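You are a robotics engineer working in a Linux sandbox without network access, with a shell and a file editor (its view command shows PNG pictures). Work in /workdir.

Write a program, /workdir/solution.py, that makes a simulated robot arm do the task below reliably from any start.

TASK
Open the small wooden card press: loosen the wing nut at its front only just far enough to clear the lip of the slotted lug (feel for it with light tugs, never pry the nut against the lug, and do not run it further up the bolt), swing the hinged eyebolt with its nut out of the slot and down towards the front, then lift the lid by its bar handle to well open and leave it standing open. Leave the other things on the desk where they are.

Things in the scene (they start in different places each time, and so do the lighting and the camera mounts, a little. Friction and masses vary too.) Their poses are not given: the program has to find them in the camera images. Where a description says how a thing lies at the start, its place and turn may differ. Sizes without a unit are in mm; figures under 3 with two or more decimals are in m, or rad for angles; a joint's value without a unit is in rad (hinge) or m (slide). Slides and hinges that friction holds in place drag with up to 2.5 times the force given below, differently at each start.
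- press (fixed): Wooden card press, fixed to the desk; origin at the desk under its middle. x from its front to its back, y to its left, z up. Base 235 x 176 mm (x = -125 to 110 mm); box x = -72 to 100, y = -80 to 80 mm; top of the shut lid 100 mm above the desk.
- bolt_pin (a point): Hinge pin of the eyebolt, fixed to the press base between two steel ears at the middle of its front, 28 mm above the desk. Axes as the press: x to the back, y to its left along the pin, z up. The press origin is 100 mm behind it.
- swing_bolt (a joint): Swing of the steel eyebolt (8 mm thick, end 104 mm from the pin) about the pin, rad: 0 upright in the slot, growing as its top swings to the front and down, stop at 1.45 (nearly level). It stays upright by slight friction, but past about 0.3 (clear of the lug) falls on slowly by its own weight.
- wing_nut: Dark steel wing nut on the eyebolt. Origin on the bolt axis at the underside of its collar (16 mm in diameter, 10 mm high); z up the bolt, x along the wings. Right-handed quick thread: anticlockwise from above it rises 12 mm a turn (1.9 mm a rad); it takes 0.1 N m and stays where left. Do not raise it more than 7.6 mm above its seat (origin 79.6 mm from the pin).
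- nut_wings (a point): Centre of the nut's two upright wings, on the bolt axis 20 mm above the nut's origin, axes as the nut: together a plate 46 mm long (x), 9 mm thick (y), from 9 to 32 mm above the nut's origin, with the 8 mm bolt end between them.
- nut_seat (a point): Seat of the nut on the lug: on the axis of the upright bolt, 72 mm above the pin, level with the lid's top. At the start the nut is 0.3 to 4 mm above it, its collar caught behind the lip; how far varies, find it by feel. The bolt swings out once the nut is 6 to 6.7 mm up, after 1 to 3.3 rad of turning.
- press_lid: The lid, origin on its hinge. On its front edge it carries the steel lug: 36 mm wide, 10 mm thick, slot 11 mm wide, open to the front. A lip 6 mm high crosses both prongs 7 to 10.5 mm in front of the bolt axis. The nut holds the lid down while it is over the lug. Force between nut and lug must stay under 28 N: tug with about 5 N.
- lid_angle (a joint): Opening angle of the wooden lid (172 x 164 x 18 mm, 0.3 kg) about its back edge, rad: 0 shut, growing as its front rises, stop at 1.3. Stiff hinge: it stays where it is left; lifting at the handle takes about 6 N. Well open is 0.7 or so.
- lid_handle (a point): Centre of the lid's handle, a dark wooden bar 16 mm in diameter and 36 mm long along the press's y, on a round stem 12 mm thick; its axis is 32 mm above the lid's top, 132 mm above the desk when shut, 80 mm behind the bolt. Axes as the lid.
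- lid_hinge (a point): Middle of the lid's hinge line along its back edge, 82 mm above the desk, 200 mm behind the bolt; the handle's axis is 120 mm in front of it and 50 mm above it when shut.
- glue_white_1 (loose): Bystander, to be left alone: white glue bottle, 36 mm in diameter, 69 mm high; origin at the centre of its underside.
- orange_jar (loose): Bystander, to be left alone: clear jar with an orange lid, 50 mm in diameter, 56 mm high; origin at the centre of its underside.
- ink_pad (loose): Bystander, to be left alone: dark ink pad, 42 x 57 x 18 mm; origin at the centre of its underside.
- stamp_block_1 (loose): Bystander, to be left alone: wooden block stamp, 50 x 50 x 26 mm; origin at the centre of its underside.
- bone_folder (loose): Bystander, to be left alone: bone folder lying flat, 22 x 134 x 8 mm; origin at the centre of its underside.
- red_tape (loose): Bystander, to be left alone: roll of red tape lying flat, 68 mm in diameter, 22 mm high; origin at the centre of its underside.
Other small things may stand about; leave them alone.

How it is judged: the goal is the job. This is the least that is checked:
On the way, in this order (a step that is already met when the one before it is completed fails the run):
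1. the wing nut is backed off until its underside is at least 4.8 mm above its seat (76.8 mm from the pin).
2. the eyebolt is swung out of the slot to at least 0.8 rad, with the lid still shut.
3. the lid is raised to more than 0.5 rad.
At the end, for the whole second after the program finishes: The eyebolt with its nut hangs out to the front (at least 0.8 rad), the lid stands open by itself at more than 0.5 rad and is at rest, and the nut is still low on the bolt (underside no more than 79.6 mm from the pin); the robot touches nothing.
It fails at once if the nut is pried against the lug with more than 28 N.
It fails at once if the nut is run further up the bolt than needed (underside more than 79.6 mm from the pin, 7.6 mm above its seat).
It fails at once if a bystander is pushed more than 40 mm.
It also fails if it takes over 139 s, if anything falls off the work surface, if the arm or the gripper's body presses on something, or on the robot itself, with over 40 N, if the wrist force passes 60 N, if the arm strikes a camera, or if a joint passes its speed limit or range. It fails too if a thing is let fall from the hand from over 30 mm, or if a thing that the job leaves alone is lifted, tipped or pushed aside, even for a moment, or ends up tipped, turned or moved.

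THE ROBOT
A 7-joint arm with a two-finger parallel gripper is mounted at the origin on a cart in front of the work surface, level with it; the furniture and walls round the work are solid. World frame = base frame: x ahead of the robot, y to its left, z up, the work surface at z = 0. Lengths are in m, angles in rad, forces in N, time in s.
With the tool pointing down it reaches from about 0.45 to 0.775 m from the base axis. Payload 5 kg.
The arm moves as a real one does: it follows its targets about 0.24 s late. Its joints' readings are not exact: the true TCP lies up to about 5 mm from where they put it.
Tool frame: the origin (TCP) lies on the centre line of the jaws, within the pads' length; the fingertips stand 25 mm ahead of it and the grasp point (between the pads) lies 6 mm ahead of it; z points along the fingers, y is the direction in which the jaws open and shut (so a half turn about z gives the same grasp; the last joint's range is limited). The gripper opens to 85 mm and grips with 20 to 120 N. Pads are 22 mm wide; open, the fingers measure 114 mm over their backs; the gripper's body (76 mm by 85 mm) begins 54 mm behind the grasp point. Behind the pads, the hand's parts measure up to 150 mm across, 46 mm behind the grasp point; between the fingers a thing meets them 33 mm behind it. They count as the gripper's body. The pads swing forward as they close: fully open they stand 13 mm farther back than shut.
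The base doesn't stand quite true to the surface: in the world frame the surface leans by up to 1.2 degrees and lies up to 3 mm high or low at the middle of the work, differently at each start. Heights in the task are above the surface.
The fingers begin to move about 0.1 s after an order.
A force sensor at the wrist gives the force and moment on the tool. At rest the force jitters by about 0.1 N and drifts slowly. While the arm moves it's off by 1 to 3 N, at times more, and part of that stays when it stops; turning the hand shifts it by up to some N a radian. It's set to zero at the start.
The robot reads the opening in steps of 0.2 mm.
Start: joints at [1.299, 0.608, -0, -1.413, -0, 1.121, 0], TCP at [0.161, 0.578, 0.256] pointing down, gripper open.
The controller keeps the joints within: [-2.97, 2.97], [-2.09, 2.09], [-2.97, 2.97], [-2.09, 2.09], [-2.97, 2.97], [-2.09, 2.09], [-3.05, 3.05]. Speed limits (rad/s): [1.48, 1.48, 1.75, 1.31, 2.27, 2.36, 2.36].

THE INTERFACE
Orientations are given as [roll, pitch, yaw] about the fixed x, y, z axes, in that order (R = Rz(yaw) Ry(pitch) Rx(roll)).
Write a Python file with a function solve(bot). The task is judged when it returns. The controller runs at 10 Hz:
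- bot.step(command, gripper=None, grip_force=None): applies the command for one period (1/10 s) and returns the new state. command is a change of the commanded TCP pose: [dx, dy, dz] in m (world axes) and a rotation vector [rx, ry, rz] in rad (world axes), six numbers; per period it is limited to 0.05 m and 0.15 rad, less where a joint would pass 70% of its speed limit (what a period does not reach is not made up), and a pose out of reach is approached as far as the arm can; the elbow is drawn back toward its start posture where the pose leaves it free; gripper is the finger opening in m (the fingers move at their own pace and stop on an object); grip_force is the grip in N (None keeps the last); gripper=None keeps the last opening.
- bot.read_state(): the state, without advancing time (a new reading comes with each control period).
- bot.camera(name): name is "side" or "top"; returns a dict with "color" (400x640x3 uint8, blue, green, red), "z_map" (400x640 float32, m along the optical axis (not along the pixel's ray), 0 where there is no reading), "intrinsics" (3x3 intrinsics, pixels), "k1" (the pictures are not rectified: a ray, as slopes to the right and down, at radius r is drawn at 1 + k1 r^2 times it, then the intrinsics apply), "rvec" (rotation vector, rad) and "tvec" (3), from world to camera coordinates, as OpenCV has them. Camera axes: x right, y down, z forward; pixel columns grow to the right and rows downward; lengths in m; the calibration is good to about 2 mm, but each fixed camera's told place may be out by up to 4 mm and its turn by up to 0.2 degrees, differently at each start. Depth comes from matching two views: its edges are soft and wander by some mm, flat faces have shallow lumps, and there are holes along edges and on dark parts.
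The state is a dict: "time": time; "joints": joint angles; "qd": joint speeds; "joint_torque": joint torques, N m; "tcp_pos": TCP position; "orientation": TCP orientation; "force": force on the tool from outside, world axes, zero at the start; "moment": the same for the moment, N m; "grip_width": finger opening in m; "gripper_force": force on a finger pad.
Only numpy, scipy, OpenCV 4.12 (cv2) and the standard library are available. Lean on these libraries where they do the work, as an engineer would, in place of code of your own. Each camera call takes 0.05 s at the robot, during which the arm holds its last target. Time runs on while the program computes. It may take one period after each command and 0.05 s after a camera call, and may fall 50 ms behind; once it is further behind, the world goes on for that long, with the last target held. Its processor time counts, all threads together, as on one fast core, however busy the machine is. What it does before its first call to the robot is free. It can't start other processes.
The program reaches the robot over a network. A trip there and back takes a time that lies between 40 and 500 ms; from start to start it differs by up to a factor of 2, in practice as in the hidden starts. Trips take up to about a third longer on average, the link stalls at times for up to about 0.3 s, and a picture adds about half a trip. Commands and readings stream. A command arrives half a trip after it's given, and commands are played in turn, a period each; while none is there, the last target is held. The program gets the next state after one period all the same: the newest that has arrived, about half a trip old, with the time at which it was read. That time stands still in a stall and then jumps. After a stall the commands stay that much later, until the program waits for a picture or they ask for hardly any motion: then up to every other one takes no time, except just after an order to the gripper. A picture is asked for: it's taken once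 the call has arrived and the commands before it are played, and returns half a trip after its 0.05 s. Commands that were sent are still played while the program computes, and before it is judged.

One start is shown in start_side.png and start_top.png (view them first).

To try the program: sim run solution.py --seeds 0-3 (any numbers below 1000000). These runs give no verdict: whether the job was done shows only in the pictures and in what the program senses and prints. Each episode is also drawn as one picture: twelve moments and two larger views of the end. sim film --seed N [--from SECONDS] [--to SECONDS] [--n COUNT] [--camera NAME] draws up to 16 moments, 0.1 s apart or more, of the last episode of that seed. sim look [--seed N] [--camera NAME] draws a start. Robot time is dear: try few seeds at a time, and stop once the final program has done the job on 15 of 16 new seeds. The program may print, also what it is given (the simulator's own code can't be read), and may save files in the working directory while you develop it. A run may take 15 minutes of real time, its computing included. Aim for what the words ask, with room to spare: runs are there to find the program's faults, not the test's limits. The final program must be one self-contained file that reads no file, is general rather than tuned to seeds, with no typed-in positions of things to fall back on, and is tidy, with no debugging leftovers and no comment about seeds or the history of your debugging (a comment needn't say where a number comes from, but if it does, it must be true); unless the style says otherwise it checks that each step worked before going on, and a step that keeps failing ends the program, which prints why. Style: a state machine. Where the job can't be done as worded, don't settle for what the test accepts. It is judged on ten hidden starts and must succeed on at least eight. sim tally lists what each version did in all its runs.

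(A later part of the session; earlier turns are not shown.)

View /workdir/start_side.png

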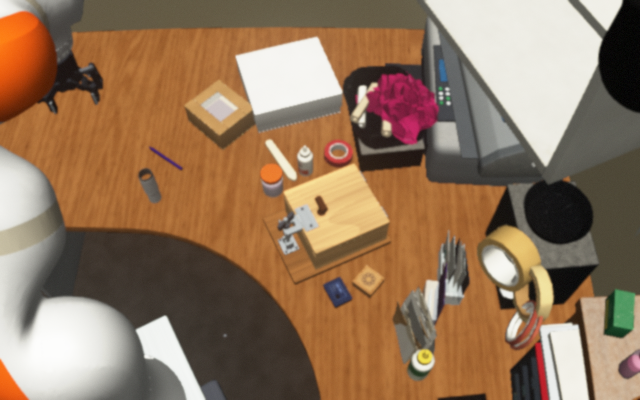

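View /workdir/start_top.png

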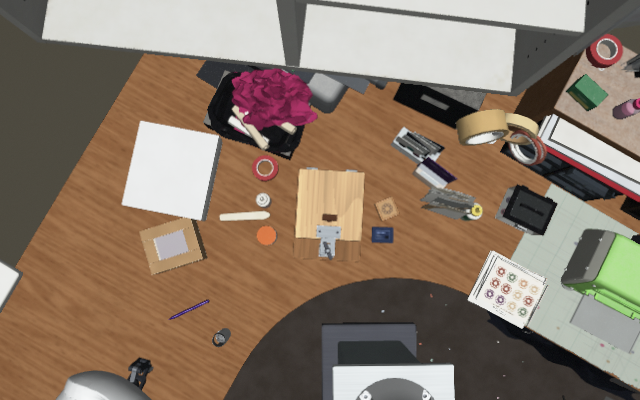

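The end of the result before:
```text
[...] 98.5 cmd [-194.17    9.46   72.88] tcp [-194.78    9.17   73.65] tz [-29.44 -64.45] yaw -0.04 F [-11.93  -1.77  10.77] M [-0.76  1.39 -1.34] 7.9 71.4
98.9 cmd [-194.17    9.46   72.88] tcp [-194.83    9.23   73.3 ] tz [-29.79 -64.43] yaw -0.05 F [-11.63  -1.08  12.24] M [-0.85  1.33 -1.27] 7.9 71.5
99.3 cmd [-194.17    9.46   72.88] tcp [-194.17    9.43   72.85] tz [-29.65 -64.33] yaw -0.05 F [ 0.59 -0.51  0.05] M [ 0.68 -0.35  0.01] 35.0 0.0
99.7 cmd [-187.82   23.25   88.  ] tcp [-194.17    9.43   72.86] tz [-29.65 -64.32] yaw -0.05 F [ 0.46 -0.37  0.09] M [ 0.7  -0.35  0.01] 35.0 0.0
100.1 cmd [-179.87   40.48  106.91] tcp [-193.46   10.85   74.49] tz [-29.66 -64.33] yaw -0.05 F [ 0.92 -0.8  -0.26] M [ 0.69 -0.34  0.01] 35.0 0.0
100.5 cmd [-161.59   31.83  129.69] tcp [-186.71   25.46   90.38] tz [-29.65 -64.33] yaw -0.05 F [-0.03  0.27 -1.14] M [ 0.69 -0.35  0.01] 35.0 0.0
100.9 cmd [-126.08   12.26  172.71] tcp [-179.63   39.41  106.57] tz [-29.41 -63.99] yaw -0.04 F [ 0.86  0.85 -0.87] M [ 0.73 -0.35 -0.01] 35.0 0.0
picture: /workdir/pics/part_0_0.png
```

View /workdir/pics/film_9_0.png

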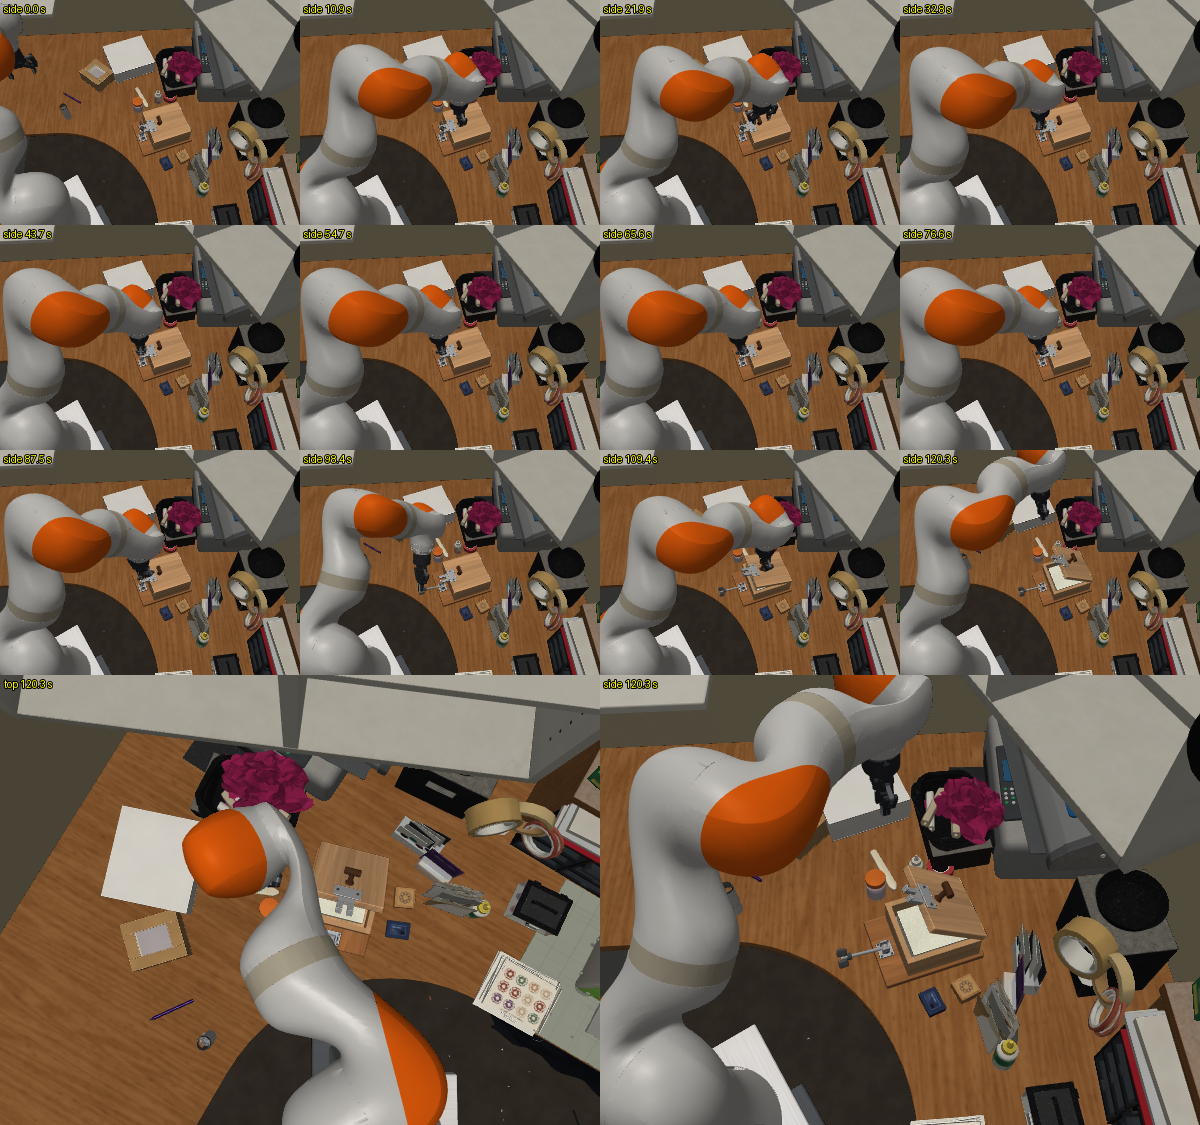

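```bash
cd /workdir; cat > exp2.py <<'E'

RIGID_SWING=0.14
def loosen(self):
    arm=self.arm
    for step in (0,.8,.4,.2,.2,.2,.2,.2):
        if step: self.turn_nut(step)
        arm.open_to(.016);arm.wait(1.0);arm.tare()
        arm.close_on(WING_THICKNESS,FIRM_GRIP,'w');arm.wait(.5)
        p0=arm.side_force@self.press.axes[:,0]
        print('STEP',self.yaw+np.pi,arm.time)
        k=0
        while self.swing<.09 and arm.side_force@self.press.axes[:,0]-p0<6:
            self.swing+=.0012;arm.send(*self.nut_pose());k+=1
            if k%4==0: show(self)
        for i in range(3): arm.wait(.3);show(self)
        while self.swing>SLACK:
            self.swing=max(SLACK,self.swing-.005);arm.send(*self.nut_pose());k+=1
            if k%4==0: show(self)
        arm.wait(.8);show(self)
def show(self):
    arm=self.arm;F=arm.force@self.press.axes;M=arm.moment@self.press.axes
    pos,rot=arm.measured_pose();tz=rot[:,2]@self.press.axes
    M=M-1.12*np.array([-tz[1],tz[0]-SLACK,0])
    r=self.press.local(pos-SENSOR*rot[:,2])-PIN
    print('  x %.2f F %5.2f %5.2f %5.2f  My/.217 %5.2f  Tpin/.1 %5.2f Mz %.2f'%(self.measured_swing()*1e3*self.nut_radius(),*F,-M[1]/.217,(M+np.cross(r,F))[1]*10,M[2]))
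Job.loosen=loosen
E
cat perc.py body.py exp2.py logwrap.py > exp.py; sim run exp.py --seeds 0
```

```text
seed 0: ran (140.17 s)
  peaks (forces smoothed over 0.04 s; joint_speed as a share of its limit): {'wrist_N': 20.94, 'joint_speed': 0.4}
  printed:
    DBG look 0.0
    DBG wings 1.4922565104551517 [0.48135555 0.14591354 0.09869896]
    DBG approach 0.0
    DBG feel_handle_end 3.0
    DBG touch 10.8583 [-0.35 -9.37  5.28] 0.056721 -0.0024400257365274104 0.0038309702237347143
    DBG feel_handle_side 10.9
    DBG touch 21.275 [-11.21  -0.45   7.29] 0.030441000000000003 0.0005435780503803053 -2.025274490177753e-05
    DBG grip_nut 21.3
    DBG grip 28.1833 [-0.00063759 -0.02037638  0.11838444] 0.007884
    DBG loosen 28.2
    STEP 1.4922565104551517 32.2417
      x 0.60 F  0.16 -0.41  3.03  My/.217  0.16  Tpin/.1  0.22 Mz -0.11
      x 0.79 F  0.32  0.14  2.68  My/.217  0.43  Tpin/.1  0.14 Mz -0.10
      x 1.28 F  0.52  0.32  2.56  My/.217  0.48  Tpin/.1  0.69 Mz -0.11
      x 1.77 F  0.94  0.09  2.41  My/.217  0.80  Tpin/.1  1.32 Mz -0.11
      x 2.14 F  2.15  0.09  1.57  My/.217  2.01  Tpin/.1  2.43 Mz -0.09
      x 2.44 F  3.78  0.06  0.57  My/.217  3.67  Tpin/.1  3.80 Mz -0.09
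      x 2.79 F  6.68  0.01 -1.10  My/.217  6.07  Tpin/.1  7.43 Mz -0.10
      x 3.10 F  8.69 -0.15 -2.49  My/.217  8.31  Tpin/.1  8.61 Mz -0.11
      x 3.25 F 10.66 -0.00 -3.64  My/.217  9.81  Tpin/.1 11.29 Mz -0.12
      x 3.29 F 10.79 -0.10 -3.69  My/.217 10.05  Tpin/.1 11.19 Mz -0.11
      x 3.30 F 11.00 -0.21 -3.64  My/.217 10.13  Tpin/.1 11.67 Mz -0.10
      x 3.03 F  6.59 -0.01 -1.31  My/.217  6.36  Tpin/.1  6.47 Mz -0.10
      x 0.66 F -0.03 -0.04  3.04  My/.217 -0.04  Tpin/.1  0.06 Mz -0.11
    STEP 2.292256510455152 44.075
      x 0.62 F -0.05  0.70  2.65  My/.217  0.24  Tpin/.1 -0.62 Mz -0.10
      x 0.79 F  0.40  0.86  2.31  My/.217  0.69  Tpin/.1 -0.19 Mz -0.10
      x 1.25 F  0.60  0.58  2.23  My/.217  0.80  Tpin/.1  0.23 Mz -0.10
      x 1.68 F  1.29  0.58  1.64  My/.217  1.44  Tpin/.1  1.00 Mz -0.10
      x 2.11 F  2.90  0.25  0.91  My/.217  2.96  Tpin/.1  2.68 Mz -0.09
      x 2.44 F  4.75  0.51 -0.37  My/.217  4.65  Tpin/.1  4.70 Mz -0.09
      x 2.76 F  6.80  0.50 -1.28  My/.217  6.50  Tpin/.1  6.96 Mz -0.09
      x 3.11 F  9.07  0.40 -2.65  My/.217  8.71  Tpin/.1  9.06 Mz -0.10
      x 3.26 F  9.90  0.13 -3.06  My/.217  9.40  Tpin/.1 10.07 Mz -0.09
      x 3.30 F  9.88  0.48 -3.28  My/.217  9.33  Tpin/.1 10.15 Mz -0.08
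      x 3.32 F  9.90  0.49 -3.07  My/.217  9.34  Tpin/.1 10.22 Mz -0.08
      x 0.60 F  0.09  0.27  2.80  My/.217  0.21  Tpin/.1 -0.13 Mz -0.09
    STEP 2.692256510455152 55.1667
      x 0.62 F -0.02  1.73  2.67  My/.217 -0.15  Tpin/.1  0.32 Mz -0.10
      x 0.84 F  0.20  1.46  2.27  My/.217  0.37  Tpin/.1 -0.12 Mz -0.09
      x 1.28 F  0.73  1.31  2.33  My/.217  0.55  Tpin/.1  1.19 Mz -0.09
      x 1.74 F  1.49  1.36  1.89  My/.217  1.26  Tpin/.1  2.03 Mz -0.09
      x 2.18 F  2.51  1.61  1.00  My/.217  2.44  Tpin/.1  2.63 Mz -0.08
      x 2.53 F  4.10  1.31  0.47  My/.217  3.80  Tpin/.1  4.62 Mz -0.09
      x 2.87 F  6.01  1.72 -0.76  My/.217  5.37  Tpin/.1  7.06 Mz -0.09
      x 3.37 F  8.29  1.36 -2.26  My/.217  7.85  Tpin/.1  8.59 Mz -0.07
      x 4.10 F  1.44  2.83  2.68  My/.217  1.32  Tpin/.1  1.96 Mz -0.08
      x 4.15 F  1.43  2.98  2.64  My/.217  1.47  Tpin/.1  1.64 Mz -0.07
      x 4.14 F  1.41  2.95  2.42  My/.217  1.46  Tpin/.1  1.56 Mz -0.06
      x 4.01 F -0.13  3.12  3.08  My/.217  0.04  Tpin/.1 -0.10 Mz -0.08
      x 0.65 F -0.05  1.19  2.81  My/.217 -0.16  Tpin/.1  0.24 Mz -0.09
    STEP 2.892256510455152 66.075
      x 0.62 F -0.26  2.17  2.58  My/.217 -0.24  Tpin/.1 -0.23 Mz -0.11
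      x 0.89 F  0.14  2.13  2.31  My/.217  0.26  Tpin/.1 -0.05 Mz -0.11
      x 1.34 F  0.26  2.04  2.17  My/.217  0.39  Tpin/.1  0.07 Mz -0.09
      x 1.77 F  0.93  1.84  1.86  My/.217  0.91  Tpin/.1  1.04 Mz -0.11
      x 2.18 F  1.88  1.96  1.38  My/.217  1.67  Tpin/.1  2.37 Mz -0.11
      x 2.77 F  0.99  2.06  2.30  My/.217  0.91  Tpin/.1  1.32 Mz -0.09
      x 3.16 F  1.54  2.32  1.84  My/.217  1.47  Tpin/.1  1.81 Mz -0.09
      x 3.62 F  1.97  2.14  1.68  My/.217  2.08  Tpin/.1  1.85 Mz -0.09
      x 4.09 F  2.75  2.18  1.72  My/.217  2.52  Tpin/.1  3.38 Mz -0.08
      x 4.52 F  3.71  2.11  1.46  My/.217  3.28  Tpin/.1  4.70 Mz -0.08
      x 4.94 F  4.47  2.21  1.24  My/.217  4.17  Tpin/.1  5.14 Mz -0.08
      x 5.36 F  5.67  1.92  0.89  My/.217  4.81  Tpin/.1  7.45 Mz -0.07
      x 5.76 F  5.95  1.84  0.91  My/.217  5.59  Tpin/.1  6.65 Mz -0.08
      x 6.25 F  6.51  1.76  1.04  My/.217  6.03  Tpin/.1  7.49 Mz -0.07
      x 6.72 F  6.54  1.67  1.56  My/.217  6.03  Tpin/.1  7.69 Mz -0.06
      x 6.94 F  8.05  1.57  0.55  My/.217  7.29  Tpin/.1  9.47 Mz -0.07
      x 6.97 F  8.05  1.76  0.58  My/.217  7.49  Tpin/.1  9.03 Mz -0.07
      x 6.98 F  8.13  1.72  0.45  My/.217  7.42  Tpin/.1  9.39 Mz -0.06
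      x 6.76 F  4.89  1.56  2.00  My/.217  4.45  Tpin/.1  6.07 Mz -0.05
      x 5.28 F -4.08  2.57  6.62  My/.217 -3.87  Tpin/.1 -3.32 Mz -0.07
      x 0.66 F -0.43  2.05  2.68  My/.217 -0.46  Tpin/.1 -0.29 Mz -0.09
    STEP 3.092256510455152 80.1583
      x 0.62 F -0.35  2.57  2.57  My/.217 -0.50  Tpin/.1  0.04 Mz -0.12
      x 0.88 F  0.16  2.39  2.22  My/.217  0.06  Tpin/.1  0.46 Mz -0.11
      x 1.38 F  0.15  2.60  2.25  My/.217  0.10  Tpin/.1  0.34 Mz -0.09
      x 1.83 F  0.14  2.65  2.51  My/.217  0.22  Tpin/.1  0.11 Mz -0.10
      x 2.32 F  0.27  2.41  2.18  My/.217  0.38  Tpin/.1  0.19 Mz -0.10
      x 2.81 F  0.60  2.20  2.29  My/.217  0.57  Tpin/.1  0.84 Mz -0.09
      x 3.24 F  1.08  2.60  1.99  My/.217  0.86  Tpin/.1  1.73 Mz -0.09
      x 3.74 F  1.39  2.36  1.79  My/.217  1.05  Tpin/.1  2.29 Mz -0.08
      x 4.20 F  1.78  2.72  1.80  My/.217  1.55  Tpin/.1  2.46 Mz -0.08
      x 4.62 F  2.22  2.68  1.52  My/.217  1.99  Tpin/.1  2.85 Mz -0.07
      x 5.12 F  2.57  2.73  1.37  My/.217  2.43  Tpin/.1  3.01 Mz -0.07
      x 5.51 F  3.14  2.64  1.87  My/.217  2.71  Tpin/.1  4.28 Mz -0.07
      x 6.02 F  3.19  2.61  1.58  My/.217  3.10  Tpin/.1  3.56 Mz -0.07
      x 6.48 F  3.79  2.44  1.49  My/.217  3.59  Tpin/.1  4.39 Mz -0.06
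      x 6.95 F  4.37  2.66  1.04  My/.217  4.09  Tpin/.1  5.02 Mz -0.06
      x 7.41 F  4.72  2.69  1.18  My/.217  4.26  Tpin/.1  5.81 Mz -0.05
      x 7.77 F  5.41  2.48  0.96  My/.217  4.70  Tpin/.1  6.96 Mz -0.05
      x 8.63 F  4.59  2.58  1.33  My/.217  4.37  Tpin/.1  5.23 Mz -0.05
      x 8.82 F  4.43  2.58  1.35  My/.217  4.31  Tpin/.1  4.87 Mz -0.04
      x 8.86 F  4.66  2.60  1.38  My/.217  4.38  Tpin/.1  5.45 Mz -0.04
      x 8.85 F  4.66  2.64  1.42  My/.217  4.40  Tpin/.1  5.40 Mz -0.03
      x 8.79 F  2.41  2.69  2.33  My/.217  2.51  Tpin/.1  2.73 Mz -0.04
      x 7.65 F -5.01  3.22  6.69  My/.217 -4.24  Tpin/.1 -4.94 Mz -0.04
      x 5.37 F -2.67  3.33  4.73  My/.217 -2.48  Tpin/.1 -2.21 Mz -0.07
      x 0.70 F -0.58  2.35  2.74  My/.217 -0.64  Tpin/.1 -0.37 Mz -0.10
    STEP 3.292256510455152 96.075
      x 0.68 F -0.53  2.70  2.72  My/.217 -0.58  Tpin/.1 -0.34 Mz -0.10
      x 0.83 F  0.00  2.63  2.50  My/.217 -0.09  Tpin/.1  0.29 Mz -0.10
      x 1.35 F  0.24  2.47  2.44  My/.217 -0.03  Tpin/.1  0.93 Mz -0.09
      x 1.86 F  0.08  2.64  2.40  My/.217  0.00  Tpin/.1  0.39 Mz -0.10
      x 2.35 F  0.40  2.79  2.36  My/.217  0.03  Tpin/.1  1.37 Mz -0.09
      x 2.87 F  0.15  2.48  2.12  My/.217  0.06  Tpin/.1  0.54 Mz -0.09
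      x 3.34 F  0.27  2.74  2.27  My/.217  0.05  Tpin/.1  0.98 Mz -0.08
      x 3.84 F  0.29  2.50  2.14  My/.217  0.13  Tpin/.1  0.87 Mz -0.08
      x 4.32 F  0.30  2.80  2.18  My/.217  0.25  Tpin/.1  0.70 Mz -0.08
      x 4.77 F  0.66  2.74  1.97  My/.217  0.34  Tpin/.1  1.62 Mz -0.08
      x 5.29 F  0.61  3.00  1.67  My/.217  0.58  Tpin/.1  0.94 Mz -0.07
      x 5.74 F  0.92  3.06  1.78  My/.217  0.79  Tpin/.1  1.46 Mz -0.07
      x 6.20 F  1.04  2.89  1.71  My/.217  1.02  Tpin/.1  1.39 Mz -0.05
      x 6.72 F  1.90  3.09  1.52  My/.217  1.31  Tpin/.1  3.43 Mz -0.05
      x 7.21 F  1.70  3.06  1.47  My/.217  1.44  Tpin/.1  2.52 Mz -0.05
      x 7.66 F  1.75  3.07  1.08  My/.217  1.65  Tpin/.1  2.17 Mz -0.04
      x 8.10 F  1.91  3.12  1.20  My/.217  1.81  Tpin/.1  2.37 Mz -0.04
      x 8.77 F  1.81  3.19  1.12  My/.217  1.84  Tpin/.1  1.98 Mz -0.03
      x 9.06 F  1.87  3.20  0.98  My/.217  1.90  Tpin/.1  1.99 Mz -0.03
      x 9.13 F  1.95  3.06  1.13  My/.217  1.97  Tpin/.1  2.14 Mz -0.03
      x 9.12 F  2.01  3.12  1.03  My/.217  1.99  Tpin/.1  2.28 Mz -0.03
      x 9.02 F -0.25  2.88  2.06  My/.217  0.05  Tpin/.1 -0.34 Mz -0.04
      x 7.37 F -2.15  3.15  3.94  My/.217 -1.45  Tpin/.1 -2.69 Mz -0.04
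      x 5.12 F -0.78  2.83  2.69  My/.217 -0.68  Tpin/.1 -0.53 Mz -0.06
      x 0.68 F -0.69  2.29  3.07  My/.217 -0.72  Tpin/.1 -0.54 Mz -0.09
    STEP 3.492256510455152 111.9583
      x 0.66 F -0.57  2.21  2.88  My/.217 -0.63  Tpin/.1 -0.35 Mz -0.10
      x 0.90 F  0.04  1.95  2.46  My/.217 -0.13  Tpin/.1  0.48 Mz -0.10
      x 1.40 F  0.03  2.21  2.61  My/.217 -0.12  Tpin/.1  0.46 Mz -0.10
      x 1.90 F  0.03  2.24  2.51  My/.217 -0.05  Tpin/.1  0.34 Mz -0.10
      x 2.35 F  0.15  2.17  2.12  My/.217  0.01  Tpin/.1  0.59 Mz -0.09
      x 2.86 F  0.06  2.41  2.44  My/.217  0.00  Tpin/.1  0.41 Mz -0.08
      x 3.35 F  0.31  2.38  2.39  My/.217  0.04  Tpin/.1  1.13 Mz -0.09
      x 3.84 F -0.03  2.75  1.98  My/.217  0.06  Tpin/.1  0.03 Mz -0.09
      x 4.37 F  0.10  2.52  2.35  My/.217  0.14  Tpin/.1  0.33 Mz -0.08
      x 4.85 F  0.14  2.62  1.93  My/.217  0.15  Tpin/.1  0.40 Mz -0.08
      x 5.33 F  0.32  2.38  1.83  My/.217  0.16  Tpin/.1  0.95 Mz -0.08
      x 5.73 F  0.29  2.65  1.82  My/.217  0.21  Tpin/.1  0.79 Mz -0.07
      x 6.23 F  0.19  2.79  1.66  My/.217  0.27  Tpin/.1  0.33 Mz -0.07
      x 6.72 F  0.11  2.59  1.57  My/.217  0.30  Tpin/.1  0.01 Mz -0.07
      x 7.22 F  0.38  2.91  1.48  My/.217  0.31  Tpin/.1  0.84 Mz -0.07
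      x 7.67 F  0.31  2.94  1.57  My/.217  0.37  Tpin/.1  0.55 Mz -0.06
      x 8.14 F  0.32  2.95  1.27  My/.217  0.37  Tpin/.1  0.52 Mz -0.05
      x 8.98 F  0.59  2.91  1.11  My/.217  0.44  Tpin/.1  1.20 Mz -0.04
      x 9.28 F  0.58  3.00  1.09  My/.217  0.49  Tpin/.1  1.04 Mz -0.05
      x 9.32 F  0.54  2.95  1.03  My/.217  0.47  Tpin/.1  0.95 Mz -0.04
      x 9.32 F  0.52  2.95  1.14  My/.217  0.44  Tpin/.1  1.00 Mz -0.05
      x 9.13 F -0.08  2.94  1.45  My/.217 -0.16  Tpin/.1  0.49 Mz -0.05
      x 7.26 F -0.39  2.64  2.04  My/.217 -0.37  Tpin/.1  0.03 Mz -0.05
      x 5.20 F -0.62  2.94  2.44  My/.217 -0.57  Tpin/.1 -0.32 Mz -0.07
      x 0.73 F -0.48  2.20  2.85  My/.217 -0.84  Tpin/.1  0.37 Mz -0.10
    STEP 3.692256510455152 127.975
      x 0.70 F -0.43  1.18  3.08  My/.217 -0.61  Tpin/.1  0.04 Mz -0.10
      x 0.89 F  0.22  0.80  2.81  My/.217 -0.13  Tpin/.1  1.05 Mz -0.10
      x 1.40 F  0.22  1.06  2.85  My/.217 -0.09  Tpin/.1  1.01 Mz -0.10
      x 1.85 F  0.15  1.12  2.50  My/.217 -0.05  Tpin/.1  0.74 Mz -0.09
      x 2.42 F  0.15  0.79  2.48  My/.217  0.00  Tpin/.1  0.65 Mz -0.10
      x 2.87 F  0.35  1.04  2.35  My/.217  0.06  Tpin/.1  1.17 Mz -0.09
      x 3.34 F  0.24  1.18  2.27  My/.217  0.07  Tpin/.1  0.84 Mz -0.10
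      x 3.88 F  0.24  1.11  2.59  My/.217  0.10  Tpin/.1  0.85 Mz -0.10
      x 4.38 F  0.25  1.43  2.49  My/.217  0.15  Tpin/.1  0.80 Mz -0.09
      x 4.82 F  0.41  1.51  2.33  My/.217  0.18  Tpin/.1  1.25 Mz -0.09
      x 5.37 F  0.21  1.39  2.24  My/.217  0.21  Tpin/.1  0.59 Mz -0.09
      x 5.77 F  0.50  1.41  2.07  My/.217  0.25  Tpin/.1  1.40 Mz -0.08
      x 6.35 F  0.29  1.59  2.27  My/.217  0.29  Tpin/.1  0.73 Mz -0.08
      x 6.87 F  0.37  1.71  1.97  My/.217  0.38  Tpin/.1  0.77 Mz -0.09
      x 7.28 F  0.47  1.96  2.02  My/.217  0.35  Tpin/.1  1.16 Mz -0.08
      x 7.87 F  0.36  1.43  1.60  My/.217  0.39  Tpin/.1  0.67 Mz -0.07
      x 8.36 F  0.41  1.70  1.86  My/.217  0.38  Tpin/.1  0.92 Mz -0.07
      x 8.99 F  0.46  1.83  1.59  My/.217  0.46  Tpin/.1  0.89 Mz -0.06
      x 9.33 F  0.36  1.82  1.30  My/.217  0.51  Tpin/.1  0.38 Mz -0.07
      x 9.34 F  0.43  2.01  1.42  My/.217  0.48  Tpin/.1  0.71 Mz -0.06
      x 9.35 F  0.38  1.97  1.41  My/.217  0.46  Tpin/.1  0.60 Mz -0.06
      x 9.18 F -0.38  2.08  2.05  My/.217 -0.18  Tpin/.1 -0.23 Mz -0.06
      x 7.28 F -0.54  1.63  2.58  My/.217 -0.41  Tpin/.1 -0.23 Mz -0.07
      x 5.21 F -0.91  1.10  2.78  My/.217 -0.59  Tpin/.1 -1.16 Mz -0.08
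      x 0.75 F -0.60  1.20  3.37  My/.217 -0.79  Tpin/.1 -0.10 Mz -0.10
    /workdir/logs/001_1224.pkl
seed 0 drawn, picture: /workdir/pics/film_10_0.png
1 run
```

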